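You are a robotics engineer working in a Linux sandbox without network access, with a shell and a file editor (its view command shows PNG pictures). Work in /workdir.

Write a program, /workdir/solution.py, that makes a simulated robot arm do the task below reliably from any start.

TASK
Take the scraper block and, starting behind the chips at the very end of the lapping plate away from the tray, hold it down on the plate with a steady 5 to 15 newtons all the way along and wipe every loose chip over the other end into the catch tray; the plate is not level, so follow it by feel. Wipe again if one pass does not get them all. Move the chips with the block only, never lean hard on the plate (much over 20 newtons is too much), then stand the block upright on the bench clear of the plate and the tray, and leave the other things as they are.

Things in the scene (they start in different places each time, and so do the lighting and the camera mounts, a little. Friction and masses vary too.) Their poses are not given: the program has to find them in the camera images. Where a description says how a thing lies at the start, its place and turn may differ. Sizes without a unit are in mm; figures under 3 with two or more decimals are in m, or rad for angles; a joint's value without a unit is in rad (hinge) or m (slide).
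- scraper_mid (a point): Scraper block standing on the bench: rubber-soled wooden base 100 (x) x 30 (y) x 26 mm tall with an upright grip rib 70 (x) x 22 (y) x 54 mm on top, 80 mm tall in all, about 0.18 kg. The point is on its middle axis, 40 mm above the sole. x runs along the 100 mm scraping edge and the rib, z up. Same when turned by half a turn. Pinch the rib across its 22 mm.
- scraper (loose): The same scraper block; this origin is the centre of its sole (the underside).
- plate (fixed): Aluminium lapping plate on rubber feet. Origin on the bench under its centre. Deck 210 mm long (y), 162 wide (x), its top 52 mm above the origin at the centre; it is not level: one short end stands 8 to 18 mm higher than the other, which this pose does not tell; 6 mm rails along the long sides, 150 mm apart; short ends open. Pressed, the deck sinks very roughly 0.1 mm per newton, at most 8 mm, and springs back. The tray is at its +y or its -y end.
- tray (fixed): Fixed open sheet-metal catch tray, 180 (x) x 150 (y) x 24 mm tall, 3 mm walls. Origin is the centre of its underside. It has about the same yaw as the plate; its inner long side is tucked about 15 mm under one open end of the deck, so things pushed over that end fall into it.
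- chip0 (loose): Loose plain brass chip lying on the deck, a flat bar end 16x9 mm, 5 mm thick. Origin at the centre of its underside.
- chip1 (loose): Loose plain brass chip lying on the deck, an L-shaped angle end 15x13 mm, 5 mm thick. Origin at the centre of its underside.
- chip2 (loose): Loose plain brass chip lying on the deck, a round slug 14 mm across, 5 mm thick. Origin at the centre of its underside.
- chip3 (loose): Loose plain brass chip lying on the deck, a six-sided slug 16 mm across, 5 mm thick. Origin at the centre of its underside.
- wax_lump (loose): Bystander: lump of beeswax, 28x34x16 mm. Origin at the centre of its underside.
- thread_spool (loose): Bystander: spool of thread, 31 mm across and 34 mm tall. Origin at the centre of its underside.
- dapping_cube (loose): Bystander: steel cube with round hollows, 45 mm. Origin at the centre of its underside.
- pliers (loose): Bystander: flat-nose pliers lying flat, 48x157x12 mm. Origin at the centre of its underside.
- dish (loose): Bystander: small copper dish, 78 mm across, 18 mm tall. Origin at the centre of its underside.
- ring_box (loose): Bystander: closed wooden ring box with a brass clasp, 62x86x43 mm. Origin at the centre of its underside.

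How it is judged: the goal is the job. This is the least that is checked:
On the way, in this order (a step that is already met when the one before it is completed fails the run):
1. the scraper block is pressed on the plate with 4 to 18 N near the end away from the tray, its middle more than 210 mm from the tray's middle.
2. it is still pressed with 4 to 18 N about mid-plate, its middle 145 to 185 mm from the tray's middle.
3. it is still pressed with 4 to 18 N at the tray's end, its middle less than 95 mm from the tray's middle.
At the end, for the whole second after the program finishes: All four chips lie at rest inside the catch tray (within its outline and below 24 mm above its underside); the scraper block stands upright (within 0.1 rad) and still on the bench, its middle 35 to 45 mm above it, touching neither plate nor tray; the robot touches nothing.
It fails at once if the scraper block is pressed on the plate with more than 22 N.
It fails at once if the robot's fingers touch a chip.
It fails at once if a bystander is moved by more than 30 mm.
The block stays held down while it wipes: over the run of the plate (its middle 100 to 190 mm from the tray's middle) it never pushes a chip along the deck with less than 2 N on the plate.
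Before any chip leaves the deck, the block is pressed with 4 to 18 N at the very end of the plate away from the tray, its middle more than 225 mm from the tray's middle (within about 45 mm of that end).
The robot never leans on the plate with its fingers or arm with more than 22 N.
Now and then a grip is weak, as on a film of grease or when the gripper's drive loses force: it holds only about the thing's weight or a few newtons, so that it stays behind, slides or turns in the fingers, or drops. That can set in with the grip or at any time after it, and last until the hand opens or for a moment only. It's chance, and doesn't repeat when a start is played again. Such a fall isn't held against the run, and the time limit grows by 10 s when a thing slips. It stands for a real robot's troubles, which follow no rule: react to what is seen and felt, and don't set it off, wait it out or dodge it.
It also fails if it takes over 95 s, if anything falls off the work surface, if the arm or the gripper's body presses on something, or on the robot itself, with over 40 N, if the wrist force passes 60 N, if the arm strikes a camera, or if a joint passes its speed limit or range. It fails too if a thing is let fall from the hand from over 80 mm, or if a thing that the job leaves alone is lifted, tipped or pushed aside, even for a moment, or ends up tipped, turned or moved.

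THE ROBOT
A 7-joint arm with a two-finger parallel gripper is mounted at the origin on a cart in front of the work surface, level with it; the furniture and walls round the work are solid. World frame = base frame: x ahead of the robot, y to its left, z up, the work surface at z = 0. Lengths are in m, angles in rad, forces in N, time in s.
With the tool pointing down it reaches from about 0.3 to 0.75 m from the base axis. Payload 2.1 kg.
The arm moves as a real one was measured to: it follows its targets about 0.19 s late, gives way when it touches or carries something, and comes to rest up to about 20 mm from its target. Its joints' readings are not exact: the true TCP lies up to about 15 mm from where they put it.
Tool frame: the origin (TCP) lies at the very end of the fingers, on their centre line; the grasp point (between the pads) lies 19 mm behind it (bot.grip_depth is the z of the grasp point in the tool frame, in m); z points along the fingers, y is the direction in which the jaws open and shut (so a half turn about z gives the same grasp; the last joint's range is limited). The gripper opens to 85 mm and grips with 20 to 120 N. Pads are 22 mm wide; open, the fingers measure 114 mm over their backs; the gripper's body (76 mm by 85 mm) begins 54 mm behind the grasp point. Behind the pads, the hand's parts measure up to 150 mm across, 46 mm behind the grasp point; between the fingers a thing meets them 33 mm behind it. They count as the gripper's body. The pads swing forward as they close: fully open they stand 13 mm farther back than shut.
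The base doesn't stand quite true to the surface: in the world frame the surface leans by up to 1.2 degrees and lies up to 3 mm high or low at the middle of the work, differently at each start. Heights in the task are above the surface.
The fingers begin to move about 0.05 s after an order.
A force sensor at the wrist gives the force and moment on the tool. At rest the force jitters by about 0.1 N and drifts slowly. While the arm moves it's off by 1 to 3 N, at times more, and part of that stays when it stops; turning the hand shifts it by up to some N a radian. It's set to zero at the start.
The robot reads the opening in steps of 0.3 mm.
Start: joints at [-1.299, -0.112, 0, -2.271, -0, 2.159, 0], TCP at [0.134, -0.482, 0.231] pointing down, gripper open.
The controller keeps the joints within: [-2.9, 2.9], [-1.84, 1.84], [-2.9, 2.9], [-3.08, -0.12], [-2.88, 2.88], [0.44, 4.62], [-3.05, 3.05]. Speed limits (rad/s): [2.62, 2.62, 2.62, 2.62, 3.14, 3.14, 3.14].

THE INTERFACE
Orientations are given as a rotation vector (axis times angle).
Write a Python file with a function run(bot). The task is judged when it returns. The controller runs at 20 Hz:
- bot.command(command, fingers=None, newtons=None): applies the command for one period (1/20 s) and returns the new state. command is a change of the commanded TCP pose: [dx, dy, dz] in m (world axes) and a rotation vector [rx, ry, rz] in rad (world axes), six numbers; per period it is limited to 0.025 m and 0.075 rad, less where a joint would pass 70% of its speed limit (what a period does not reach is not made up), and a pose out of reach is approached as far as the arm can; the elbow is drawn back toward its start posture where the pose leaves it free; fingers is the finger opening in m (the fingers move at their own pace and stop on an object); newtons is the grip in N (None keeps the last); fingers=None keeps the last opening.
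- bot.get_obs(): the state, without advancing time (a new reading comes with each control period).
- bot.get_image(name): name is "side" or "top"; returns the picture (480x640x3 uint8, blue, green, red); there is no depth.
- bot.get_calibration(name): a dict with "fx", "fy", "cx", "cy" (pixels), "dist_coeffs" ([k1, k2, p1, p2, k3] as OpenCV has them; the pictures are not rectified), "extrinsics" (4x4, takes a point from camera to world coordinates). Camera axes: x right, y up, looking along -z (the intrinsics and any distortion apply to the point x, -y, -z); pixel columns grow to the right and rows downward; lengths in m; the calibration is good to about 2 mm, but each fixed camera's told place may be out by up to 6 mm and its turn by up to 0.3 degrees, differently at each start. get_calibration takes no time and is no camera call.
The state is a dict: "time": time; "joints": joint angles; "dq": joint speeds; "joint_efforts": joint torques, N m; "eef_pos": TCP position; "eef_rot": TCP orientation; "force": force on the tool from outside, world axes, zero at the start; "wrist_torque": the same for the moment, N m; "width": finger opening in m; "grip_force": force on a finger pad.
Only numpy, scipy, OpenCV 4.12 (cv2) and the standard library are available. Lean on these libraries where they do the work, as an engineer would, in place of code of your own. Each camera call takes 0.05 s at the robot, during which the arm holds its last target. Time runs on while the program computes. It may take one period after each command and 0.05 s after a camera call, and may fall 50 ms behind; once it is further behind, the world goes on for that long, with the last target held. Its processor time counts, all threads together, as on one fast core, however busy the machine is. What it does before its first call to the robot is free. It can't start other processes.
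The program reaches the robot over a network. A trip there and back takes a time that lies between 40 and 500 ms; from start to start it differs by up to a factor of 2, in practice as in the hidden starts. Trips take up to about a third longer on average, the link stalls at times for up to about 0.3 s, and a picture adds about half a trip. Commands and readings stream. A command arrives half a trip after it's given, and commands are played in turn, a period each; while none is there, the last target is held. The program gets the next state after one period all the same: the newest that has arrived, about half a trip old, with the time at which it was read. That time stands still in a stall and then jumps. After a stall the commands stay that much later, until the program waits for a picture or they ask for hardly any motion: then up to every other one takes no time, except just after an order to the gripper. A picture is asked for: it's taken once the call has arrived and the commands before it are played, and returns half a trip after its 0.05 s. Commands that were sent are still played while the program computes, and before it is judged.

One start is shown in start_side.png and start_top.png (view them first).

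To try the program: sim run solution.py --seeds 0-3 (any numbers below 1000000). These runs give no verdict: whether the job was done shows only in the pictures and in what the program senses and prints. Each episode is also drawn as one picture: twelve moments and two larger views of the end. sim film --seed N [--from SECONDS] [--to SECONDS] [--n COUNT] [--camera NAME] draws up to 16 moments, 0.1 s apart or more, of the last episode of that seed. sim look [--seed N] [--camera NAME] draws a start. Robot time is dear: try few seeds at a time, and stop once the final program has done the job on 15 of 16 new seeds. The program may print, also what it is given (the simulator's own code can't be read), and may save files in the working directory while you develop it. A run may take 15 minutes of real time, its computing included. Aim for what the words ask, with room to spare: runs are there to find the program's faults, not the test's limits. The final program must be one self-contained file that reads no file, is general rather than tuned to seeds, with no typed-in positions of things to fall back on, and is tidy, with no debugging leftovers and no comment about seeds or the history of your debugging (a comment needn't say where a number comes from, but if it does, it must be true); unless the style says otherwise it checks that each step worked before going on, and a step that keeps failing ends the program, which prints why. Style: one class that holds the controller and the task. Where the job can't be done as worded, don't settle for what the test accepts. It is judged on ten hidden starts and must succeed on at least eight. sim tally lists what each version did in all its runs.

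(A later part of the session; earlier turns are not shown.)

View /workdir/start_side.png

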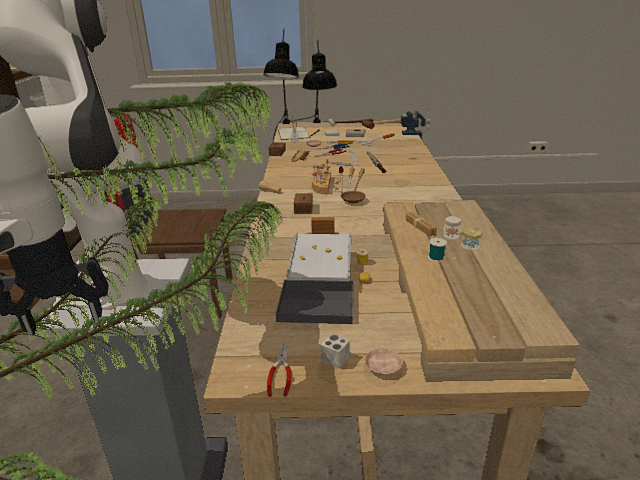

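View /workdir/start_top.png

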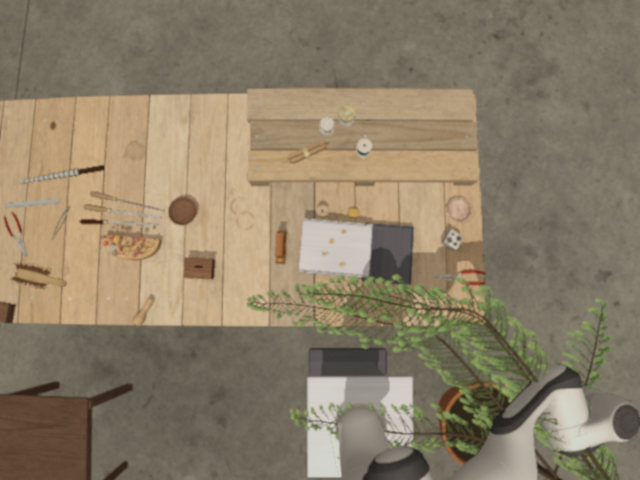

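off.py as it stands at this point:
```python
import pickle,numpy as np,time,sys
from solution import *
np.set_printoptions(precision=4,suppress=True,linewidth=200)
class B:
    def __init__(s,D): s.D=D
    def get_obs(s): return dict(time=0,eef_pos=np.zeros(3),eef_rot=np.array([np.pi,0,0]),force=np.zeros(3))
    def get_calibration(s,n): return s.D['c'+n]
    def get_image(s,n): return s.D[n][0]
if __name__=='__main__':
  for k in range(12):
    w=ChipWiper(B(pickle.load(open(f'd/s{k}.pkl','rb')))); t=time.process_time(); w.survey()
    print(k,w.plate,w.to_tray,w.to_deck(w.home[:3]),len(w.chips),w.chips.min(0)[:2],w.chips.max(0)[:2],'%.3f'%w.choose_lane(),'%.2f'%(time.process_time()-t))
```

View /workdir/pics/film_16_1.png

```bash
cd /workdir; cat > lg.py <<'E'
import pickle,numpy as np,cv2,sys
from off import *
np.set_printoptions(precision=1,suppress=True,linewidth=200,floatmode='fixed')
def load(k):
    D=pickle.load(open(f'logs/{k}.pkl','rb'))
    w=ChipWiper(B({'c'+n:c for n,c in D['cal'].items()})); w.camera_shift=D['shift'];w.plate=D['plate'];w.to_tray=D['to'];w.home=D['home']
    return D,w
if __name__=='__main__':
  D,w=load(sys.argv[1])
  if len(sys.argv)>2:
    a,b,st=float(sys.argv[2]),float(sys.argv[3]),int(sys.argv[4])
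    for o in [o for o in D['L'] if a<=o['time']<=b][::st]:
        print('%.2f'%o['time'],o['tag'],o['deck']*1e3,'e',o['err']*1e3,'t',o['trim']*1e3,'F',o['force'],'%.1f w%.1f g%.0f'%(o['f'],o['width']*1e3,o['grip_force']))
  else:
    T=[]
    for i,p,q in D['F']:
        t,n,im=D['I'][i]
        c=w.project(n,p[:3]+[0,0,.04])[0].astype(int)-[32,28]
        z=cv2.resize(im[c[1]:c[1]+56,c[0]:c[0]+64],None,fx=6,fy=6,interpolation=cv2.INTER_NEAREST)
        for uv in (w.project(n,w.place(p,w.outline(n,BLOCK,p)[0]))-c+.5)*6: cv2.circle(z,tuple(uv.astype(int)),1,(255,255,0),-1)
        cv2.putText(z,'%.1f'%t,(5,20),0,.7,(255,255,255),2); T.append(z)
    while len(T)%5: T.append(T[0]*0)
    cv2.imwrite('z.png',np.vstack([np.hstack(T[i:i+5]) for i in range(0,len(T),5)]))
E
python3 lg.py 385604 2 11 3; python3 lg.py 330991 8.5 34 4;  python3 lg.py 330991
```

View /workdir/z.png

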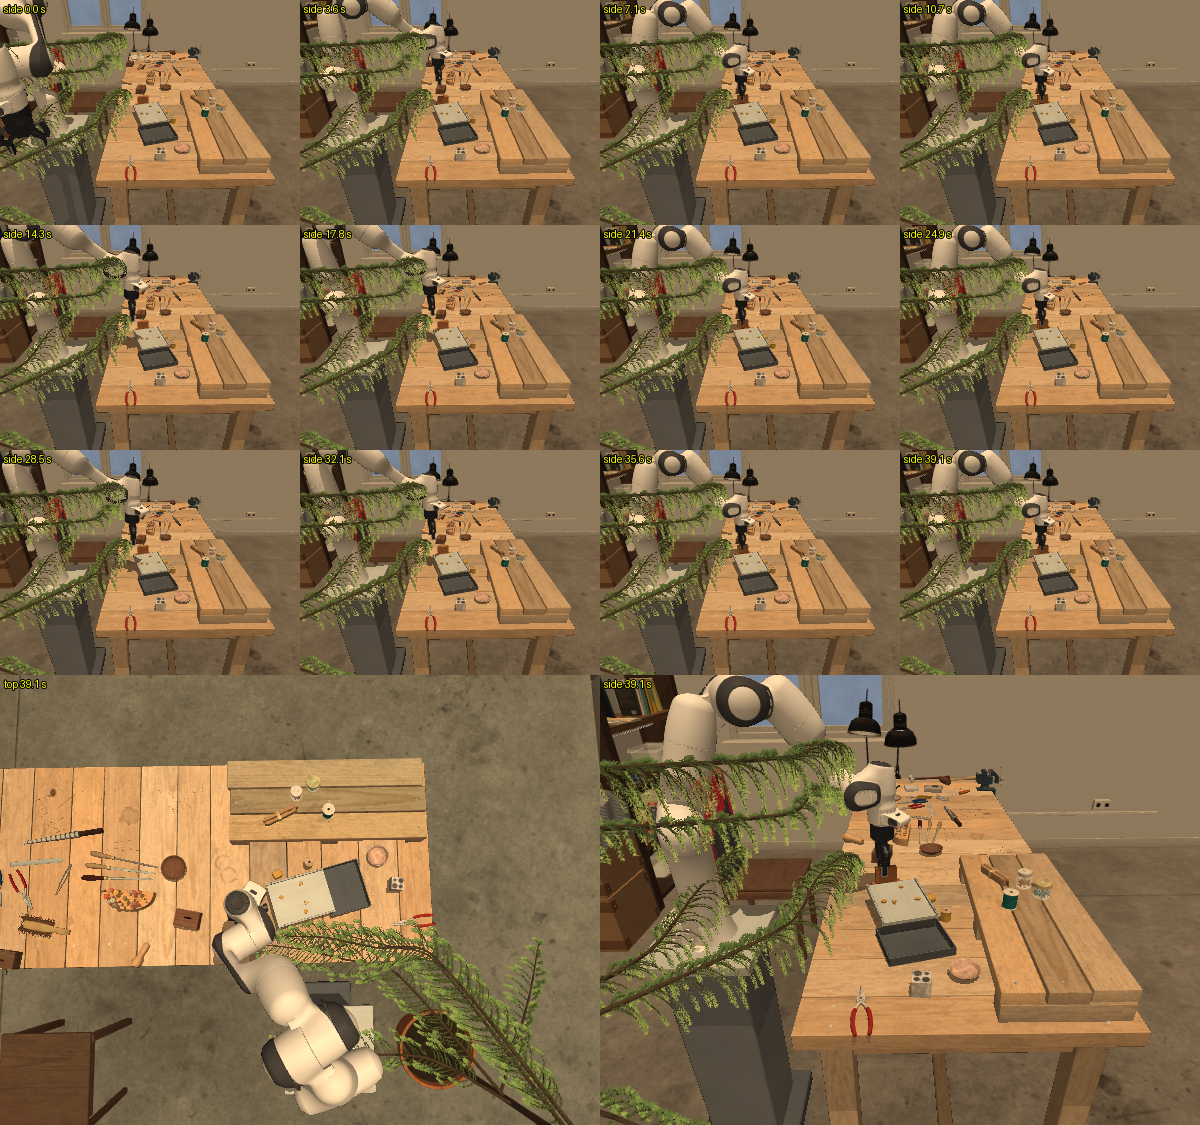

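```text
2.04 reach/move [-371.8  267.7  138.2] e [ 37.6 105.0  -7.3 -15.5 -12.2 213.0] t [  0.1   0.3  -0.6 -25.0 -18.2   0.5] F [-0.9  0.3  0.8] 0.2 w72.0 g0
2.19 reach/move [-329.8  216.7  131.4] e [ 39.5 105.3  -8.2  -7.8  -5.8 201.5] t [  0.1   0.3  -0.6 -27.9 -20.6   0.5] F [ 2.4  3.1 -1.5] -1.1 w72.0 g0
2.34 reach/move [-289.2  164.3  124.5] e [ 43.1 104.1  -9.2   2.1  -0.8 194.3] t [  0.1   0.3  -0.6 -29.0 -21.6   0.5] F [-0.1  1.3  1.1] 1.5 w72.0 g0
2.49 reach/move [-249.4  113.4  118.0] e [ 46.3 103.2 -10.3  18.2   8.8 190.1] t [  0.1   0.3  -0.6 -27.4 -21.2   0.5] F [1.9 1.3 0.2] 0.3 w72.0 g0
2.64 reach/move [-214.8   65.8  110.9] e [ 52.0 103.4 -10.5  40.5  23.9 182.6] t [  0.1   0.3  -0.6 -21.7 -18.0   0.5] F [1.1 0.9 0.9] 0.5 w72.0 g0
2.79 reach/move [-178.1   19.1  105.9] e [ 53.3  99.6 -12.2  47.1  37.6 171.8] t [  0.1   0.3  -0.6 -11.6 -11.3   0.5] F [-0.7  0.1  3.1] 3.5 w72.0 g0
2.94 reach/move [-141.0  -26.4  100.7] e [ 51.0  90.7 -13.2  38.9  39.6 154.6] t [ 0.1  0.3 -0.6 -1.9 -2.4  0.5] F [-1.2 -0.8  1.4] 0.9 w72.0 g0
3.09 reach/move [-106.5  -66.6   95.0] e [ 46.3  80.2 -12.7  32.3  31.8 129.3] t [ 0.1  0.3 -0.6  6.3  6.1  0.5] F [-0.4  0.5 -2.4] -1.6 w72.0 g0
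3.24 reach/move [ -75.2 -102.3   88.9] e [ 39.3  65.8 -10.9  21.1  19.7  99.1] t [ 0.1  0.3 -0.6 12.8 12.4  0.5] F [ 0.2  1.9 -2.2] -2.1 w72.0 g0
3.39 reach/move [ -47.0 -132.9   82.9] e [29.0 46.8 -7.9  3.3 11.2 65.2] t [ 0.1  0.3 -0.6 16.3 16.2  0.5] F [ 1.0 -0.4 -0.3] -0.7 w72.0 g0
3.54 reach/move [ -24.9 -158.2   76.8] e [ 17.5  22.7  -3.6 -17.3   5.1  26.5] t [ 0.1  0.3 -0.6 15.5 18.2  0.5] F [-1.7  0.6 -1.2] -1.2 w72.0 g0
3.69 reach/move [ -10.6 -173.3   71.7] e [  7.8   4.1 -10.1 -33.0  -0.4  -2.6] t [ 0.1  0.3 -0.6 10.3 19.0  0.5] F [-0.4  0.8 -0.9] -1.4 w72.0 g0
3.84 reach/move [  -5.3 -177.1   67.0] e [  3.8  -1.2 -27.2 -35.6  -6.5 -12.0] t [ 0.5  0.2 -0.6  2.4 18.4 -0.2] F [0.3 1.1 0.2] 0.3 w72.0 g0
3.99 reach/move [  -7.7 -173.8   56.4] e [  5.4   2.0 -32.6 -19.1 -17.6 -14.2] t [ 1.4  0.1 -0.6 -4.6 16.2 -3.1] F [-1.3  0.7  0.3] -0.7 w72.0 g0
4.14 reach/settle [  -7.9 -171.6   39.3] e [  5.4   3.3 -16.9  -6.6 -24.0 -12.7] t [ 2.6  0.7 -0.6 -7.8 11.7 -6.3] F [0.8 1.1 0.9] 0.4 w72.0 g0
4.29 reach/settle [  -7.8 -171.4   23.4] e [  5.7   2.6  -1.0  -3.5 -30.4  -9.7] t [ 3.9  1.4 -0.6 -8.9  5.8 -8.9] F [ 0.6  0.5 -0.4] -0.7 w72.0 g0
4.44 reach/settle [  -7.1 -171.5   18.1] e [  5.2   2.0   4.3  -1.7 -29.5  -7.1] t [  5.1   2.0  -0.2  -9.6  -1.2 -10.9] F [-0.1  0.1 -0.1] 0.1 w72.0 g0
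4.59 reach/settle [  -4.6 -172.1   18.2] e [  2.9   0.8   4.2   0.2 -22.1  -5.6] t [  6.1   2.3   0.8  -9.9  -7.3 -12.3] F [0.1 0.1 0.3] 0.3 w72.0 g0
4.74 reach/settle [  -2.1 -172.5   18.4] e [  0.6  -0.2   4.0   2.0 -14.9  -4.9] t [  6.6   2.4   1.7  -9.7 -11.7 -13.5] F [0.5 0.5 0.1] -0.1 w72.0 g0
4.89 reach/move [  -0.2 -172.3   18.3] e [-1.3 -0.5  3.8  4.1 -8.9 -4.8] t [  6.6   2.4   2.6  -9.1 -14.6 -14.6] F [ 0.2  0.5 -0.1] -0.0 w72.0 g0
5.04 reach/move [   1.1 -171.6   17.9] e [-2.7 -0.3  0.1  6.6 -4.2 -5.2] t [  6.2   2.3   3.0  -8.0 -16.2 -15.7] F [-0.3  0.5  0.2] 0.3 w72.0 g0
5.19 reach/move [   2.3 -170.9   17.5] e [-4.1  0.1 -7.3  9.1  0.3 -5.3] t [  5.5   2.2   3.0  -6.3 -16.8 -16.9] F [-0.0  0.4  0.6] 0.4 w72.0 g0
5.34 reach/move [   3.8 -170.2   17.0] e [ -5.7   0.3 -17.0  10.8   6.0  -5.0] t [  4.5   2.2   3.0  -4.1 -16.3 -18.1] F [-0.2  0.4  0.3] 0.2 w72.0 g0
5.49 reach/move [   4.1 -169.7   13.1] e [ -6.0   0.6 -24.3  10.7  10.8  -4.2] t [  3.1   2.3   3.0  -1.6 -14.6 -19.2] F [0.4 0.6 0.5] 0.5 w72.0 g0
5.64 reach/move [   2.5 -169.4    3.3] e [ -4.4   0.8 -25.2   9.1  10.8  -3.4] t [  1.9   2.5   3.0   0.7 -12.1 -20.1] F [ 1.0  0.8 -0.0] 0.0 w72.0 g0
5.79 reach/move [   0.8 -169.0   -9.0] e [ -2.5   0.9 -21.7   7.2   7.8  -2.8] t [  1.0   2.7   3.0   2.6  -9.8 -20.8] F [ 0.1  0.8 -0.5] -0.3 w72.0 g0
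5.94 reach/move [  -0.3 -168.6  -20.3] e [ -1.3   1.0 -16.0   5.8   5.0  -2.3] t [  0.6   2.9   3.0   4.1  -8.3 -21.3] F [-0.3  0.6 -0.5] -0.6 w72.0 g0
6.09 reach/settle [  -0.7 -168.3  -28.9] e [-0.7  1.0 -8.5  5.4  3.2 -2.0] t [  0.3   3.1   3.0   5.4  -7.3 -21.9] F [0.2 0.8 0.1] 0.3 w72.0 g0
6.24 reach/settle [  -1.0 -168.4  -33.9] e [-0.3  0.6 -3.6  4.7  1.6  0.8] t [  0.2   3.3   3.0   6.5  -6.7 -22.1] F [-0.1  0.9  0.2] 0.0 w72.0 g0
6.39 grip/set_fingers [  -1.1 -168.9  -35.0] e [-0.1  0.1 -2.5  3.8  1.1  4.9] t [  0.2   3.3   2.7   7.5  -6.4 -21.6] F [-0.1  0.7  0.2] -0.1 w72.0 g0
6.54 grip/set_fingers [  -1.0 -169.4  -35.2] e [-0.0 -0.4 -2.3  3.0  1.2  8.9] t [  0.2   3.3   2.7   8.3  -6.2 -20.2] F [-0.1  0.6  0.0] -0.1 w55.4 g0
6.69 grip/set_fingers [  -0.7 -168.2  -35.5] e [-0.6  0.6 -2.0  4.1  1.8 12.8] t [  0.2   3.3   2.7   9.1  -5.9 -18.0] F [-0.1 -0.6  1.4] 1.3 w32.5 g0
6.84 grip/set_fingers [  -0.4 -167.0  -35.4] e [-1.2  1.7 -2.0  4.2  1.9 18.4] t [  0.2   3.3   2.7  10.1  -5.4 -14.7] F [-2.4 -1.6  4.8] 4.9 w26.5 g19
6.99 grip/set_fingers [  -0.5 -167.2  -35.4] e [-1.1  1.6 -2.0  5.1  2.3 19.6] t [  0.2   3.3   2.7  11.1  -4.9 -10.5] F [-1.7 -1.7  4.8] 4.8 w26.5 g19
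7.14 grip/set_fingers [  -0.5 -167.2  -35.3] e [-1.1  1.6 -2.0  5.6  2.4 21.7] t [ 0.2  3.3  2.7 12.3 -4.4 -5.9] F [-1.1 -1.5  4.5] 4.6 w26.5 g19
7.29 grip/set_fingers [  -0.5 -167.2  -35.3] e [-1.1  1.6 -2.0  5.2  2.0 20.9] t [ 0.2  3.3  2.7 13.5 -3.8 -1.0] F [-0.9 -1.8  4.5] 4.3 w26.5 g19
7.44 grip/set_fingers [  -0.5 -167.2  -35.3] e [-1.1  1.6 -2.0  4.0  1.2 18.1] t [ 0.2  3.3  2.7 14.6 -3.4  3.5] F [-1.3 -1.6  4.8] 4.6 w26.5 g19
7.59 grip/set_fingers [  -0.6 -167.1  -35.3] e [-1.1  1.7 -2.0  2.8  0.3 15.0] t [ 0.2  3.3  2.7 15.4 -3.2  7.3] F [-1.6 -1.8  4.7] 4.7 w26.5 g19
7.74 grip/set_fingers [  -0.6 -167.1  -35.3] e [-1.1  1.7 -2.1  1.9 -0.3 12.2] t [ 0.2  3.3  2.7 16.0 -3.2 10.4] F [-1.6 -2.0  5.2] 5.0 w26.5 g19
7.89 release/wait [  -0.6 -167.0  -35.3] e [-1.0  1.8 -2.1  1.2 -0.9 10.0] t [ 0.0  3.6  2.4 16.3 -3.3 13.0] F [-1.7 -2.0  5.0] 5.0 w26.5 g20
8.04 release/feel_down [  -0.6 -167.0  -35.3] e [-1.1  1.8 -2.9  0.8 -1.2  8.2] t [-0.2  4.0  2.1 16.6 -3.6 15.1] F [-1.9 -2.2  5.3] 0.1 w26.5 g20
8.19 release/feel_down [  -0.7 -167.0  -35.3] e [-1.0  1.8 -5.2  1.0 -1.2  6.6] t [-0.4  4.4  2.1 16.7 -3.8 16.8] F [-1.8 -2.1  5.8] 0.5 w26.5 g20
8.34 release/feel_down [  -0.7 -167.1  -35.4] e [-1.0  1.7 -7.6  1.5 -1.1  5.5] t [-0.7  4.8  2.1 17.0 -4.1 18.2] F [-1.6 -2.6  7.2] 1.9 w26.5 g20
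8.49 release/feel_down [  -0.7 -167.1  -35.4] e [ -0.9   1.7 -10.0   2.1  -0.9   4.6] t [-0.9  5.2  2.1 17.4 -4.3 19.4] F [-1.6 -2.5  8.3] 3.0 w26.5 g21
8.64 release/wait [  -0.7 -167.2  -35.5] e [-0.9  1.7  0.0  2.4 -0.6  4.0] t [-1.0  5.3  2.1 17.9 -4.5 20.4] F [-2.3 -3.0 10.0] 4.5 w26.5 g21
8.79 release/set_fingers [  -0.5 -167.4  -35.2] e [-1.0  1.4 -0.2  2.0 -0.1  1.4] t [-1.0  5.3  2.1 18.4 -4.6 21.3] F [ 0.3 -1.9  3.0] -1.8 w26.5 g20
8.94 release/set_fingers [  -0.5 -168.6  -35.2] e [-0.8  0.3 -0.3 -0.9 -0.3 -2.6] t [-1.0  5.3  2.1 18.8 -4.7 21.3] F [ 0.3 -1.0 -1.2] -5.8 w36.1 g1
9.09 release/set_fingers [  -0.8 -171.6  -35.3] e [ 0.3 -2.6 -0.3 -3.4 -0.3 -6.6] t [-1.0  5.3  2.1 18.3 -4.8 20.4] F [ 0.2 -0.2  0.2] -5.5 w49.9 g0
9.24 grip/set_fingers [  -0.6 -171.6  -35.4] e [ 0.2 -2.6 -0.3 -3.0  0.4 -6.9] t [-1.0  5.3  2.1 17.6 -4.8 18.8] F [ 0.4 -0.5  1.3] -3.9 w47.6 g0
9.39 grip/set_fingers [  -0.2 -170.5  -35.2] e [-0.5 -1.7 -0.4 -2.6  1.3 -5.3] t [-1.0  5.3  2.1 16.9 -4.6 17.3] F [-0.8 -2.7  2.7] -3.4 w27.8 g18
9.54 grip/set_fingers [  -0.1 -170.1  -35.1] e [-0.7 -1.3 -0.4 -2.3  1.5 -3.8] t [-1.0  5.3  2.1 16.4 -4.3 16.4] F [-1.2 -1.6  4.2] -1.3 w27.3 g19
9.69 grip/set_fingers [  -0.0 -170.0  -35.1] e [-0.8 -1.3 -0.5 -1.5  2.0 -4.0] t [-1.0  5.3  2.1 15.9 -3.9 15.5] F [-1.2 -1.5  4.2] -1.0 w27.3 g19
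9.84 grip/set_fingers [  -0.0 -170.1  -35.1] e [-0.8 -1.3 -0.5 -1.1  2.3 -3.4] t [-1.0  5.3  2.1 15.6 -3.4 14.6] F [-1.3 -1.5  4.4] -0.9 w27.3 g19
9.99 grip/set_fingers [  -0.1 -170.1  -35.1] e [-0.8 -1.3 -0.5 -0.8  2.3 -2.7] t [-1.0  5.3  2.1 15.4 -2.9 13.9] F [-1.3 -1.5  4.0] -1.2 w27.3 g19
10.14 grip/set_fingers [  -0.1 -170.1  -35.1] e [-0.7 -1.3 -0.5 -0.6  2.4 -1.9] t [-1.0  5.3  2.1 15.2 -2.3 13.4] F [-1.1 -1.5  4.2] -1.1 w27.3 g19
10.29 grip/set_fingers [  -0.0 -170.1  -35.1] e [-0.8 -1.3 -0.5 -0.5  2.5 -0.9] t [-1.0  5.3  2.1 15.1 -1.8 13.0] F [-0.8 -1.4  4.1] -1.0 w27.3 g19
10.44 grip/set_fingers [  -0.0 -170.1  -35.1] e [-0.8 -1.3 -0.5 -0.4  2.6 -0.2] t [-1.0  5.3  2.1 15.0 -1.2 12.9] F [-0.8 -1.4  4.3] -1.1 w27.3 g19
10.59 grip/set_fingers [  -0.1 -170.1  -35.1] e [-0.8 -1.3 -0.5 -0.4  2.5  0.1] t [-1.0  5.3  2.1 14.9 -0.7 12.8] F [-0.9 -1.3  3.9] -1.2 w27.3 g19
10.74 release/wait [  -0.1 -170.1  -35.1] e [-0.8 -1.3 -0.5 -0.5  2.4  0.2] t [-1.1  5.0  2.0 14.8 -0.1 12.9] F [-0.8 -1.3  4.1] -1.1 w27.3 g19
10.89 release/feel_down [  -0.1 -170.1  -35.1] e [-0.8 -1.3 -2.1 -0.7  2.3  0.2] t [-1.3  4.7  1.9 14.7  0.4 12.9] F [-1.0 -1.2  4.1] -0.0 w27.3 g19
8.50 work/grip [  -8.2 -160.8  -49.9] e [ 1.9 -1.0  6.8  0.7  0.7  9.2] t [ 6.0  0.4  0.2  4.9 -9.0  9.3] F [-3.4  0.5  6.6] 6.6 w27.0 g3
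8.69 work/grip [  -6.1 -161.3  -48.5] e [-0.2 -0.6  7.9 -0.0  4.4  5.6] t [ 6.5  0.1  0.2  5.0 -8.6 11.7] F [-0.1  0.3 -0.1] -0.1 w27.0 g0
8.89 grip/set_fingers [  -2.4 -162.4  -46.3] e [-4.0  0.4  6.2  0.4 10.7  2.8] t [ 6.4  0.0  0.2  5.0 -6.5 13.0] F [ 0.0 -0.1 -0.5] -0.4 w26.5 g0
9.09 grip/set_fingers [  -1.6 -162.1  -45.9] e [-4.8  0.1  5.8  0.5 11.8  0.7] t [ 6.4  0.0  0.2  5.1 -3.0 13.6] F [-0.2  0.1 -2.1] -2.1 w21.1 g78
9.29 lift/move [  -1.7 -162.5  -47.6] e [-4.3  0.4 11.6  1.0 10.6 -0.1] t [ 5.1  0.1  1.2  5.3  0.4 13.7] F [-0.4 -0.1 -2.3] -2.1 w21.8 g23
9.49 lift/move [  -1.5 -162.7  -47.4] e [-3.5  0.6 25.4  1.0  8.1 -0.5] t [ 4.0  0.2  1.2  5.6  3.1 13.6] F [-0.4 -0.1 -2.2] -2.2 w21.8 g23
9.69 lift/move [  -0.3 -162.9  -41.6] e [-3.4  0.9 37.3  0.3  2.2 -0.5] t [ 3.1  0.4  1.2  5.8  4.7 13.4] F [-0.2 -0.7 -2.3] -2.4 w21.1 g80
9.89 lift/move [   1.6 -162.8  -25.2] e [-4.0  1.3 37.3  1.1 -0.0 -0.1] t [ 2.1  0.7  1.2  5.9  4.7 13.3] F [ 0.4 -0.4 -2.5] -2.3 w21.1 g80
10.09 lift/move [   2.9 -162.2   -5.7] e [-4.3  1.3 28.3  2.5  1.7  0.3] t [ 0.9  1.1  1.2  6.4  4.7 13.3] F [ 0.1  0.4 -2.5] -2.6 w21.1 g80
10.29 lift/settle [   3.2 -161.4    9.1] e [-4.4  1.1 14.9  3.4  4.5  0.5] t [-0.4  1.5  1.2  7.3  5.5 13.4] F [-0.2 -1.1 -1.3] -1.5 w21.1 g80
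10.49 lift/settle [   3.0 -161.0   15.1] e [-4.2  0.9  9.0  3.2  5.2  0.5] t [-1.7  1.8  1.9  8.3  7.0 13.6] F [-0.8 -0.1 -1.7] -2.0 w21.1 g80
10.69 lift/settle [   2.2 -160.7   15.0] e [-3.3  0.7  9.1  2.1  2.5  0.4] t [-2.9  2.1  4.6  9.2  8.3 13.7] F [-0.2 -0.0 -2.2] -2.3 w21.1 g80
10.89 lift/settle [   1.2 -160.5   15.3] e [-2.3  0.5  8.8  1.0 -0.3  0.2] t [-3.8  2.2  7.3  9.7  8.7 13.8] F [-0.1 -0.1 -2.7] -2.6 w21.1 g80
11.09 lift/settle [   0.7 -160.3   17.8] e [-1.8  0.5  6.2  0.6 -1.3  0.2] t [-4.4  2.4  9.7  9.9  8.5 13.9] F [-0.2 -0.1 -2.7] -2.4 w21.1 g80
11.57 land/move [  -1.8 -159.9   23.4] e [-1.2  2.4  0.6  2.2 -0.4  1.5] t [-4.9  2.7 10.8 10.2  8.2 14.0] F [-0.4  0.1 -2.3] -2.2 w21.1 g80
11.77 land/move [  -1.7 -158.5   23.3] e [ 0.5 14.6  0.8 10.7 -0.5 10.5] t [-4.9  2.7 11.0 11.7  8.1 15.3] F [-0.3 -0.6 -2.5] -2.4 w21.1 g80
11.97 land/move [  -0.2 -148.8   22.9] e [ 2.0 24.8  1.0 16.8 -0.5 17.6] t [-4.9  2.7 11.3 11.7  8.0 15.3] F [-0.1  0.2 -3.0] -2.3 w21.1 g80
12.17 land/move [   2.9 -130.1   22.4] e [ 2.5 25.1  0.9 17.4 -0.2 16.7] t [-4.9  2.7 11.6 11.7  7.9 15.3] F [-0.3 -0.3 -1.7] -1.3 w21.1 g80
12.37 land/move [   5.7 -109.4   21.9] e [ 2.2 15.0  0.7 10.6  0.1  6.3] t [-4.9  2.7 11.8 11.7  7.9 15.3] F [-0.3  0.4 -2.6] -2.2 w21.1 g80
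12.57 land/settle [  7.2 -96.6  21.6] e [ 1.6  2.7  0.5  2.4 -0.0 -5.0] t [-4.4  2.7 12.0 12.0  7.9 15.1] F [ 0.1  0.1 -2.0] -1.9 w21.1 g80
12.97 release/wait [  7.0 -94.6  21.6] e [ 1.6  0.7  0.4  0.3 -0.1 -5.4] t [-4.0  2.8 12.2 12.4  7.9 13.4] F [-0.1 -0.2 -2.3] -2.2 w21.1 g80
13.17 release/feel_down [  7.0 -94.5  21.6] e [ 1.5  0.6 -1.2 -0.1 -0.0 -5.0] t [-3.5  3.0 12.2 12.4  7.9 11.8] F [-0.2 -0.2 -2.2] 0.0 w21.1 g80
13.37 release/feel_down [  7.0 -94.4  21.6] e [ 1.5  0.5 -4.4 -0.6 -0.0 -4.2] t [-3.0  3.2 12.2 12.3  7.9 10.4] F [-0.2 -0.1 -2.2] 0.1 w21.1 g80
13.57 release/feel_down [  7.1 -94.1  21.6] e [ 1.5  0.2 -7.6 -1.2  0.0 -4.0] t [-2.6  3.3 12.2 12.1  7.9  9.1] F [-0.4 -0.1 -2.4] -0.1 w21.1 g80
13.77 release/feel_down [  7.2 -93.5  21.6] e [  1.5  -0.4 -10.8  -1.6   0.1  -4.5] t [-2.1  3.3 12.2 11.7  7.9  7.9] F [-0.4 -0.5 -2.0] 0.1 w21.1 g80
13.97 release/feel_down [  6.7 -92.9  20.5] e [  2.0  -1.0 -12.9  -2.2  -1.9  -4.9] t [-1.7  3.1 12.2 11.1  7.8  6.5] F [-0.3 -0.0 -2.2] 0.1 w21.1 g80
14.17 release/feel_down [  5.2 -92.8  17.4] e [  3.5  -1.1 -13.0  -2.6  -7.6  -4.8] t [-0.9  2.8 12.2 10.4  6.6  5.0] F [-0.3  0.1 -1.9] 0.3 w21.1 g80
14.37 release/feel_down [  3.5 -93.1  14.2] e [  5.1  -0.9 -13.0  -2.8 -13.7  -4.1] t [ 0.3  2.5 12.2  9.6  3.6  3.6] F [ 0.2 -0.0 -1.9] 0.4 w21.1 g80
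14.57 release/feel_down [  2.6 -93.3  11.4] e [  6.0  -0.7 -13.4  -3.0 -17.2  -3.7] t [ 2.0  2.2 12.2  8.7 -1.0  2.4] F [-0.1 -0.3 -2.1] 0.3 w21.1 g80
14.77 release/feel_down [  4.0 -93.7   8.5] e [  4.6  -0.5 -13.7  -2.5 -13.6  -3.1] t [ 3.6  2.0 12.2  7.9 -5.9  1.4] F [-0.5  0.2 -2.0] 0.3 w21.1 g80
14.97 release/feel_down [  5.6 -94.0   5.1] e [  2.9  -0.4 -13.5  -2.0  -9.1  -2.5] t [ 4.8  1.9 12.2  7.2 -9.4  0.5] F [-0.4  0.3 -2.0] 0.0 w21.1 g80
15.17 release/feel_down [  7.0 -94.4   1.8] e [  1.5  -0.2 -13.4  -1.5  -5.5  -2.0] t [  5.5   1.8  12.2   6.7 -11.7  -0.1] F [ 0.1  0.3 -1.2] 0.9 w21.1 g80
15.37 release/feel_down [  7.7 -94.6  -0.6] e [  0.8  -0.2 -14.2  -1.3  -3.7  -1.5] t [  5.8   1.7  12.2   6.3 -13.0  -0.7] F [-0.7  0.0  1.1] 3.0 w21.1 g80
15.57 release/wait [  7.7 -94.6  -0.6] e [ 0.7 -0.2  0.1 -1.2 -3.5 -1.3] t [  5.9   1.7  12.2   5.9 -14.1  -1.1] F [-1.3  0.1  1.3] 3.6 w21.1 g80
15.77 release/set_fingers [  9.8 -94.9   1.2] e [-1.4  0.1 -1.8 -0.6  0.7 -1.3] t [  5.9   1.7  12.2   5.6 -14.8  -1.5] F [-0.1 -0.0 -0.7] 0.9 w27.0 g0
15.97 release/set_fingers [ 12.3 -95.2   3.7] e [-3.9  0.3 -4.3  0.2  6.3 -1.4] t [  5.9   1.7  12.2   5.5 -13.8  -1.9] F [-0.0 -0.4 -0.3] 1.9 w49.9 g0
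16.17 grip/set_fingers [ 12.6 -95.2   4.0] e [-4.1  0.3 -4.6  0.5  7.0 -1.5] t [  5.9   1.7  12.2   5.6 -11.8  -2.3] F [-0.1  0.0 -0.4] 1.8 w36.7 g0
16.37 grip/set_fingers [ 12.6 -95.2   4.1] e [-4.2  0.3 -4.7  0.6  7.1 -1.4] t [ 5.9  1.7 12.2  5.7 -9.7 -2.7] F [-0.7 -0.1  0.2] 2.6 w21.8 g24
16.73 grip/set_fingers [  15.9 -101.3    4.4] e [-4.3  0.4 -4.8  0.9  7.2 -1.5] t [ 5.9  1.7 12.2  6.0 -7.5 -3.2] F [-0.1 -0.2 -0.4] 2.0 w27.0 g0
16.93 grip/move [  16.2 -101.5    4.6] e [-5.6  0.4 -5.0  0.9  7.9 -1.0] t [ 5.1  1.8 12.2  6.3 -5.3 -3.6] F [-0.2  0.2 -0.3] -0.0 w27.0 g0
17.13 grip/move [  16.3 -101.7    4.7] e [-9.6 -0.1 -5.1  0.3  8.0  0.5] t [ 4.1  1.8 12.2  6.4 -2.9 -3.6] F [-0.3  0.1 -0.5] -0.0 w27.0 g0
17.33 grip/feel_down [  16.2 -102.4    4.7] e [-10.4   0.4  -7.1   0.4   7.9   1.8] t [ 4.1  1.8 12.2  6.5 -0.6 -3.3] F [-0.1 -0.1 -0.4] -0.2 w27.0 g0
17.53 grip/feel_down [  16.0 -102.8    4.6] e [-10.3   0.8 -11.0   0.6   7.6   2.5] t [ 1.7  2.0 12.2  6.6  1.8 -2.6] F [-0.2 -0.1 -0.2] 0.1 w27.0 g0
17.73 grip/feel_down [  13.1 -102.4    2.6] e [ -7.4   0.5 -13.0   0.3   2.5   2.2] t [-1.1  2.2 12.2  6.8  3.7 -1.9] F [ 0.6  0.3 -0.1] 0.5 w27.0 g0
17.93 grip/feel_down [   8.2 -101.8   -0.7] e [ -2.5   0.1 -13.6  -0.2  -6.1   2.0] t [-2.8  2.3 12.2  6.8  3.5 -1.3] F [ 0.0  0.2 -0.3] -0.1 w27.0 g0
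18.13 grip/feel_down [   4.0 -101.2   -3.5] e [  1.7  -0.3 -14.8  -1.0 -13.4   2.3] t [-3.1  2.3 12.2  6.6  0.8 -0.7] F [ 0.1 -0.6  0.2] 0.4 w27.0 g0
18.33 grip/feel_down [   2.3 -101.0   -5.6] e [  3.4  -0.5 -16.7  -1.0 -12.6   2.9] t [-2.3  2.1 12.2  6.3 -3.4  0.1] F [0.1 0.5 0.3] 0.5 w27.0 g0
18.53 grip/feel_down [   2.6 -101.2   -6.6] e [  3.1  -0.4 -19.7  -0.5  -7.1   3.6] t [-1.3  2.0 12.2  6.1 -6.5  1.0] F [-0.7  0.0  3.0] 3.0 w27.0 g2
18.73 work/grip [   3.4 -101.3   -5.9] e [ 2.4 -0.3  6.7 -0.1 -3.2  3.9] t [-0.4  1.9 12.2  6.0 -8.3  2.1] F [ 0.4  0.4 -1.1] 1.8 w27.0 g0
18.93 grip/set_fingers [   8.1 -101.7    2.9] e [-2.4  0.2 -1.5  1.6 13.3  3.9] t [-0.2  1.9 12.2  6.2 -7.4  3.3] F [-0.3 -1.8 -1.4] -0.6 w21.3 g47
19.13 grip/set_fingers [   8.9 -101.7    4.4] e [-3.1  0.2 -3.1  1.9 15.9  3.8] t [-0.2  1.9 12.2  6.7 -2.8  4.5] F [-0.1  0.1 -2.4] -2.1 w21.1 g78
19.33 lift/move [   8.0 -101.7    0.0] e [-0.7 -0.0  9.5  0.8  5.4  1.8] t [-0.9  1.9 12.1  7.1  0.6  5.3] F [-0.2 -0.2 -2.2] -1.9 w21.1 g78
19.53 lift/move [   7.9 -101.7    3.6] e [ 1.0 -0.0 18.3 -0.2 -3.5 -0.2] t [-0.8  1.9 12.1  7.1  0.6  5.4] F [ 0.8 -0.1 -3.0] -2.8 w21.1 g78
19.73 lift/settle [  10.6 -101.6   17.9] e [-1.7  0.3  4.0  0.7  5.8 -0.7] t [-0.8  1.9 12.1  7.2  0.8  5.3] F [ 0.2 -0.4 -1.0] -0.8 w21.1 g78
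20.11 go_to_far_end/move [  11.0 -101.3   23.9] e [-1.4  1.4 -1.9  1.7  7.9 -1.1] t [-1.3  2.1 11.8  7.5  3.1  5.0] F [-0.1  0.0 -2.4] -1.9 w21.1 g78
20.31 go_to_far_end/move [  10.6 -100.8   23.7] e [ 0.2  5.7 -1.5  4.3  6.7 -1.0] t [-1.5  2.3 11.3  8.5  5.4  4.9] F [-0.5  0.1 -2.4] -2.0 w21.1 g78
20.51 land/move [ 10.4 -97.1  23.4] e [ 0.5  3.1 -1.3  3.1  4.8 -5.1] t [-1.3  2.3 10.8  9.8  7.2  4.2] F [-0.5 -0.1 -1.4] -1.5 w21.1 g78
20.71 land/move [ 10.2 -94.5  23.2] e [-0.8  0.5 -1.2  1.1  3.3 -6.8] t [-1.5  2.5 10.5 10.5  8.5  2.4] F [-0.1 -0.3 -2.2] -1.9 w21.1 g78
20.91 land/settle [  9.8 -94.2  23.0] e [-0.8  0.2 -1.0  0.1  1.9 -5.9] t [-1.8  2.6 10.1 10.7  9.3  0.4] F [ 0.1 -0.1 -2.1] -1.8 w21.1 g78
21.29 land/move [  9.2 -94.0  22.9] e [-0.3  0.2 -5.4 -0.7  0.8 -5.2] t [-1.9  2.6 10.1 10.6  9.6 -1.2] F [-0.1 -0.1 -2.1] -0.1 w21.1 g78
21.49 land/move [  9.1 -93.9  22.7] e [ -0.0   0.5 -14.1  -1.1   0.5  -4.7] t [-2.0  2.8 10.1 10.3  9.9 -2.7] F [ 0.3  0.3 -1.6] 0.3 w21.1 g78
21.68 land/feel_down [  6.7 -93.6  18.1] e [  2.4   0.1 -12.2  -2.4  -8.2  -4.3] t [-1.8  2.9 10.1  9.9  9.3 -4.1] F [ 0.1  0.0 -1.3] 0.6 w21.1 g78
21.88 land/feel_down [  4.2 -93.1  13.1] e [  4.9  -0.4  -9.9  -3.4 -17.7  -4.6] t [-0.8  2.8 10.1  9.0  5.6 -5.4] F [ 0.4  0.3 -2.2] 0.1 w21.1 g78
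22.08 land/feel_down [  3.7 -93.0  10.7] e [  5.4  -0.6 -10.4  -3.6 -20.1  -4.7] t [ 0.8  2.7 10.1  7.9 -0.2 -6.8] F [ 0.1 -0.0 -2.2] -0.2 w21.1 g78
22.28 land/feel_down [  5.5 -93.2   8.7] e [  3.5  -0.5 -11.2  -3.1 -14.9  -4.5] t [ 2.3  2.5 10.1  6.9 -5.7 -8.2] F [-0.4  0.3 -1.7] 0.3 w21.1 g78
22.48 land/feel_down [  7.4 -93.6   5.8] e [  1.6  -0.4 -11.1  -2.5  -9.7  -4.1] t [ 3.1  2.4 10.1  6.1 -9.5 -9.5] F [-0.7  0.0 -1.1] 0.7 w21.1 g78
22.68 land/feel_down [  8.8 -94.0   2.8] e [  0.2  -0.2 -10.9  -1.9  -5.9  -3.7] t [  3.4   2.3  10.1   5.4 -12.0 -10.6] F [-0.0 -0.4 -1.5] 0.6 w21.1 g78
22.88 land/feel_down [  9.4 -94.2  -0.0] e [ -0.5  -0.1 -10.9  -1.5  -3.2  -3.3] t [  3.4   2.2  10.1   4.8 -13.4 -11.7] F [-0.3  0.1 -2.1] 0.0 w21.1 g78
23.08 land/feel_down [  9.6 -94.3  -1.4] e [ -0.7  -0.1 -12.3  -1.3  -1.8  -3.1] t [  3.2   2.2  10.1   4.4 -14.2 -12.7] F [-0.9  0.1  0.9] 3.0 w21.1 g78
23.28 land/press [  9.7 -94.3  -1.4] e [-0.8 -0.0 -1.6 -1.1 -0.6 -3.2] t [  3.2   2.2  10.1   4.1 -14.6 -13.6] F [-0.9  0.3  0.6] 3.2 w21.1 g79
23.48 land/press [  9.9 -94.4  -1.0] e [-1.0 -0.0 -3.9 -0.9 -0.0 -3.2] t [  3.2   2.2  10.1   3.8 -14.7 -14.6] F [-0.5  0.3 -0.9] 1.2 w21.1 g79
23.68 land/press [  9.9 -94.4  -1.0] e [-1.0 -0.0 -6.0 -0.9 -0.0 -3.2] t [  3.2   2.2  10.1   3.5 -14.7 -15.5] F [-0.3  0.1 -1.0] 1.2 w21.1 g79
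23.88 land/press [  9.9 -94.4  -1.1] e [-1.0 -0.0 -8.1 -0.8 -0.1 -3.2] t [  3.2   2.2  10.1   3.3 -14.7 -16.5] F [-0.5  0.3 -0.9] 1.3 w21.1 g79
24.08 land/press [  9.9 -94.3  -1.1] e [ -0.9  -0.1 -10.1  -0.8  -0.1  -3.3] t [  3.2   2.2  10.1   3.0 -14.7 -17.5] F [-0.1  0.3 -0.6] 1.4 w21.1 g79
24.28 land/press [  9.9 -94.4  -1.3] e [ -0.9  -0.0 -12.0  -0.6   0.6  -3.2] t [  3.2   2.2  10.1   2.8 -14.7 -18.5] F [-0.2  0.2  0.3] 2.2 w21.1 g79
24.48 land/press [  9.9 -94.3  -1.5] e [ -1.0  -0.1 -13.5  -0.5   1.5  -3.3] t [  3.2   2.2  10.1   2.6 -14.4 -19.4] F [-0.6  0.3  1.4] 3.4 w21.1 g79
24.68 land/press [  9.9 -94.4  -1.6] e [ -1.0  -0.1 -14.9  -0.4   2.2  -3.3] t [  3.2   2.2  10.1   2.5 -13.8 -20.4] F [-0.6  0.1  2.1] 4.1 w21.1 g79
24.88 land/press [  9.9 -94.4  -1.8] e [ -1.0  -0.0 -16.1  -0.3   2.6  -3.2] t [  3.2   2.2  10.1   2.4 -13.1 -21.4] F [-0.9  0.3  2.8] 4.9 w21.1 g79
25.08 land/press [  9.9 -94.3  -2.0] e [ -1.0  -0.1 -17.1  -0.4   2.6  -3.0] t [  3.2   2.2  10.1   2.3 -12.3 -22.4] F [-1.0  0.3  3.5] 5.6 w21.1 g79
25.28 land/press [  9.9 -94.4  -2.0] e [ -1.0  -0.1 -18.0  -0.3   2.7  -2.5] t [  3.2   2.2  10.1   2.2 -11.5 -23.2] F [-1.1  0.4  4.1] 6.2 w21.1 g79
25.48 land/press [  9.9 -94.4  -2.1] e [ -1.0  -0.1 -18.7  -0.4   2.6  -2.0] t [  3.2   2.2  10.1   2.1 -10.8 -23.9] F [-1.1  0.0  4.9] 7.0 w21.1 g79
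25.68 land/press [ 10.0 -94.4  -2.1] e [ -1.0  -0.1 -19.4  -0.4   2.6  -1.4] t [  3.2   2.2  10.1   2.0 -10.0 -24.4] F [-1.2  0.1  5.3] 7.3 w21.1 g79
25.88 land/press [  9.9 -94.4  -2.2] e [ -1.0  -0.0 -20.0  -0.4   2.5  -0.8] t [  3.2   2.2  10.1   1.9  -9.2 -24.8] F [-1.2  0.2  5.8] 7.8 w21.1 g79
26.08 land/press [ 10.0 -94.4  -2.1] e [ -1.1  -0.0 -20.5  -0.4   2.6  -0.4] t [  3.2   2.2  10.1   1.8  -8.4 -25.0] F [-1.3  0.3  5.9] 8.0 w21.1 g79
26.52 stroke/press [  9.4 -91.3  -1.1] e [ -1.2   2.0 -20.8  -0.4   2.5  -0.1] t [  3.2   2.2  10.1   1.6  -7.6 -25.0] F [-1.3  0.1  6.3] 8.4 w21.1 g79
26.72 stroke/press [  9.4 -91.2  -1.1] e [ -1.6   6.5 -21.0  -0.3   2.4   0.4] t [  3.2   2.2  10.1   1.5  -6.9 -25.0] F [-1.2 -1.4  6.4] 8.5 w21.1 g79
26.92 stroke/press [  9.4 -91.0  -1.1] e [ -2.1  13.4 -21.1   0.1   2.4   1.7] t [  3.2   2.2  10.1   1.5  -6.1 -24.8] F [-1.4 -4.0  6.4] 8.5 w21.1 g79
27.12 stroke/press [  9.7 -89.9  -1.2] e [ -2.9  20.3 -21.2   0.5   2.6   5.1] t [  3.2   2.2  10.1   1.6  -5.4 -24.0] F [-1.1 -5.6  7.0] 8.9 w21.1 g79
27.32 stroke/press [ 11.0 -83.5  -1.2] e [ -4.5  21.8 -21.1   0.3   4.4   6.6] t [  3.2   2.2  10.1   1.7  -4.4 -22.2] F [-2.1 -6.6 10.9] 12.3 w21.1 g80
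27.52 stroke/press [ 11.8 -77.9  -1.1] e [ -5.9  24.1 -20.4   0.0   5.3   6.2] t [  3.2   2.2  10.1   1.8  -3.0 -20.2] F [-1.5 -7.2 10.2] 12.6 w21.1 g80
27.72 stroke/press [ 12.6 -70.5  -0.9] e [ -7.3  24.7 -19.9  -0.2   5.7   4.7] t [  3.2   2.2  10.1   1.7  -1.3 -18.5] F [-0.9 -7.9 12.0] 13.7 w21.1 g80
27.92 stroke/press [ 13.2 -62.6  -0.8] e [ -8.8  24.6 -19.3   0.1   6.0   3.1] t [  3.2   2.2  10.1   1.7   0.4 -17.3] F [-0.3 -6.4  9.7] 12.2 w21.1 g80
28.12 stroke/press [ 13.8 -54.7  -0.7] e [-10.2  24.6 -18.9   0.4   6.2   2.0] t [  3.2   2.2  10.1   1.8   2.2 -16.5] F [-0.3 -7.6 10.0] 12.0 w21.1 g80
28.32 stroke/press [ 14.2 -46.8  -0.5] e [-11.6  24.7 -18.6   0.6   6.4   1.3] t [  3.2   2.2  10.1   1.9   4.1 -16.0] F [-0.4 -6.5  9.8] 11.9 w21.1 g80
28.52 stroke/press [ 14.5 -38.7  -0.4] e [-13.0  24.5 -18.2   0.3   6.6   0.9] t [  3.2   2.2  10.1   2.1   6.1 -15.6] F [-0.2 -5.6  9.4] 11.5 w21.1 g80
28.72 stroke/press [ 14.7 -30.5  -0.3] e [-14.2  24.2 -18.0  -0.1   6.8   0.6] t [  3.2   2.2  10.1   2.1   8.1 -15.4] F [-0.2 -6.2  9.2] 11.2 w21.1 g80
28.92 stroke/press [ 14.7 -22.2  -0.2] e [-15.4  23.9 -17.8  -0.4   7.0   0.2] t [  3.2   2.2  10.1   2.1  10.1 -15.3] F [-0.5 -6.4  8.7] 11.1 w21.1 g80
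29.12 stroke/press [ 14.6 -13.9  -0.1] e [-16.4  23.5 -17.6  -0.9   7.1   0.3] t [  3.2   2.2  10.1   1.9  12.2 -15.2] F [ 0.2 -7.2  9.4] 11.4 w21.1 g80
29.32 stroke/press [14.4 -5.4  0.0] e [-17.3  23.0 -17.4  -1.3   7.2   0.3] t [  3.2   2.2  10.1   1.6  14.4 -15.1] F [ 0.1 -6.4 10.3] 12.2 w21.1 g80
29.52 stroke/press [14.0  3.1  0.1] e [-17.9  22.4 -17.0  -1.8   7.3   0.4] t [  3.2   2.2  10.1   1.1  16.6 -15.0] F [-0.3 -6.9  8.9] 11.0 w21.1 g80
29.68 stroke/press [13.6 10.2  0.1] e [-18.5  23.3 -16.8  -2.1   7.3   0.5] t [  3.2   2.2  10.1   0.5  18.8 -14.9] F [ 0.6 -5.8  8.4] 10.5 w21.1 g80
29.92 stroke/press [12.9 19.5  0.2] e [-18.6  22.0 -16.8  -2.5   7.4   0.5] t [  3.2   2.2  10.1  -0.1  21.0 -14.7] F [ 1.7 -6.5  9.3] 11.4 w21.1 g80
30.12 stroke/press [12.3 26.4  0.2] e [-18.8  23.1 -16.4  -2.4   7.4   0.9] t [  3.2   2.2  10.1  -0.9  23.2 -14.5] F [ 0.9 -5.8  9.4] 11.3 w21.1 g80
30.32 stroke/press [11.3 34.8  0.3] e [-18.4  22.7 -16.1  -2.7   7.2   0.9] t [  3.2   2.2  10.1  -1.6  25.4 -14.2] F [ 0.3 -6.8  8.8] 11.1 w21.1 g80
30.52 stroke/press [10.0 43.7  0.3] e [-17.3  21.9 -15.9  -3.1   6.2   1.1] t [  3.2   2.2  10.1  -2.5  27.4 -14.0] F [ 1.0 -5.5  8.0] 10.4 w21.1 g80
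30.72 stroke/press [ 8.5 52.0  0.3] e [-16.0  21.6 -15.7  -3.2   5.2   1.9] t [  3.2   2.2  10.1  -3.4  29.2 -13.5] F [ 1.2 -5.4  9.6] 11.5 w21.1 g80
30.92 stroke/press [ 7.1 59.9  0.3] e [-14.3  21.9 -15.4  -2.8   4.0   2.9] t [  3.2   2.2  10.1  -4.3  30.6 -12.9] F [ 1.4 -5.8  8.4] 10.7 w21.1 g80
31.12 stroke/press [ 5.6 68.1  0.5] e [-12.3  21.5 -15.5  -2.7   2.1   4.0] t [  3.2   2.2  10.1  -5.2  31.6 -11.8] F [ 1.0 -5.2  6.8] 9.2 w21.1 g80
31.32 stroke/press [ 4.1 76.4  0.7] e [-10.0  19.3 -16.1  -2.6   0.6   3.9] t [  3.2   2.2  10.1  -6.0  32.1 -10.6] F [ 1.1 -5.0  5.0] 7.4 w21.1 g79
31.52 stroke/press [ 2.8 84.0  0.9] e [ -7.3  15.7 -17.2  -2.9  -0.5   3.1] t [ 3.2  2.2 10.1 -6.8 32.1 -9.5] F [ 1.3 -3.2  4.1] 6.3 w21.1 g79
31.72 stroke/press [ 2.2 89.1  0.8] e [ -5.2  12.8 -18.0  -2.5  -1.5   2.1] t [ 3.2  2.2 10.1 -7.7 31.9 -8.7] F [ 0.7 -4.8  5.1] 7.3 w21.1 g79
31.92 stroke/press [ 2.3 91.5  0.8] e [ -4.0  12.0 -18.6  -1.9  -3.0   1.8] t [ 3.2  2.2 10.1 -8.3 31.3 -8.1] F [ 0.1 -3.9  4.9] 7.0 w21.1 g83
32.12 stroke/press [ 2.4 93.1  0.6] e [ -2.7  12.1 -19.0  -1.3  -5.1   0.8] t [ 3.2  2.2 10.1 -8.8 30.1 -7.7] F [-0.8 -5.1  6.4] 8.3 w21.1 g85
32.32 stroke/press [ 2.8 94.5  0.6] e [ -1.8  12.4 -19.3  -1.3  -6.0   0.8] t [ 3.2  2.2 10.1 -9.2 28.4 -7.5] F [-1.0 -5.4  6.4] 8.6 w21.1 g86
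32.52 lift/move [ 3.2 96.0  0.4] e [ -1.7   8.3 -11.2  -0.4  -6.5  -0.1] t [ 2.7  5.4  7.4 -9.5 26.6 -7.4] F [-1.7 -5.9  6.8] 9.0 w21.1 g87
32.72 lift/move [ 3.6 97.8  1.0] e [-1.3  1.5  4.8  0.5 -6.3 -1.5] t [ 2.2  5.9  7.4 -9.4 24.7 -7.5] F [-0.8 -4.1  4.4] 7.3 w21.1 g86
32.92 lift/move [  3.6 102.1   3.0] e [-0.5 -6.9 16.4  1.8 -9.7 -7.5] t [ 1.9  5.9  7.4 -9.1 22.6 -8.5] F [-0.4 -0.2 -2.0] 0.0 w21.1 g85
33.12 lift/settle [  5.3 103.0   8.3] e [ -1.9  -8.4  13.4   3.2 -14.6  -8.5] t [  1.7   5.9   7.4  -8.4  18.9 -11.2] F [-0.5  0.2 -1.9] 0.0 w21.1 g85
33.32 lift/settle [  7.5 101.2  16.1] e [ -4.2  -6.4   5.6   3.1 -10.2  -4.8] t [  0.9   4.3   7.9  -7.4  14.9 -13.3] F [-0.2 -1.0 -0.9] 0.8 w21.1 g85
33.52 lift/settle [  8.4 100.5  18.1] e [-5.2 -5.7  3.6  2.7 -7.3 -3.3] t [ -0.5   2.4   9.2  -6.6  12.4 -14.5] F [ 0.0 -0.0 -1.7] 0.3 w21.1 g85
33.98 go_to_far_end/move [10.7 98.2 19.9] e [-6.3 -8.1  1.7  2.7 -4.0  1.0] t [ -2.3   1.2  10.0  -5.7  10.7 -14.7] F [ 0.1  0.3 -2.0] -0.0 w21.1 g85
```

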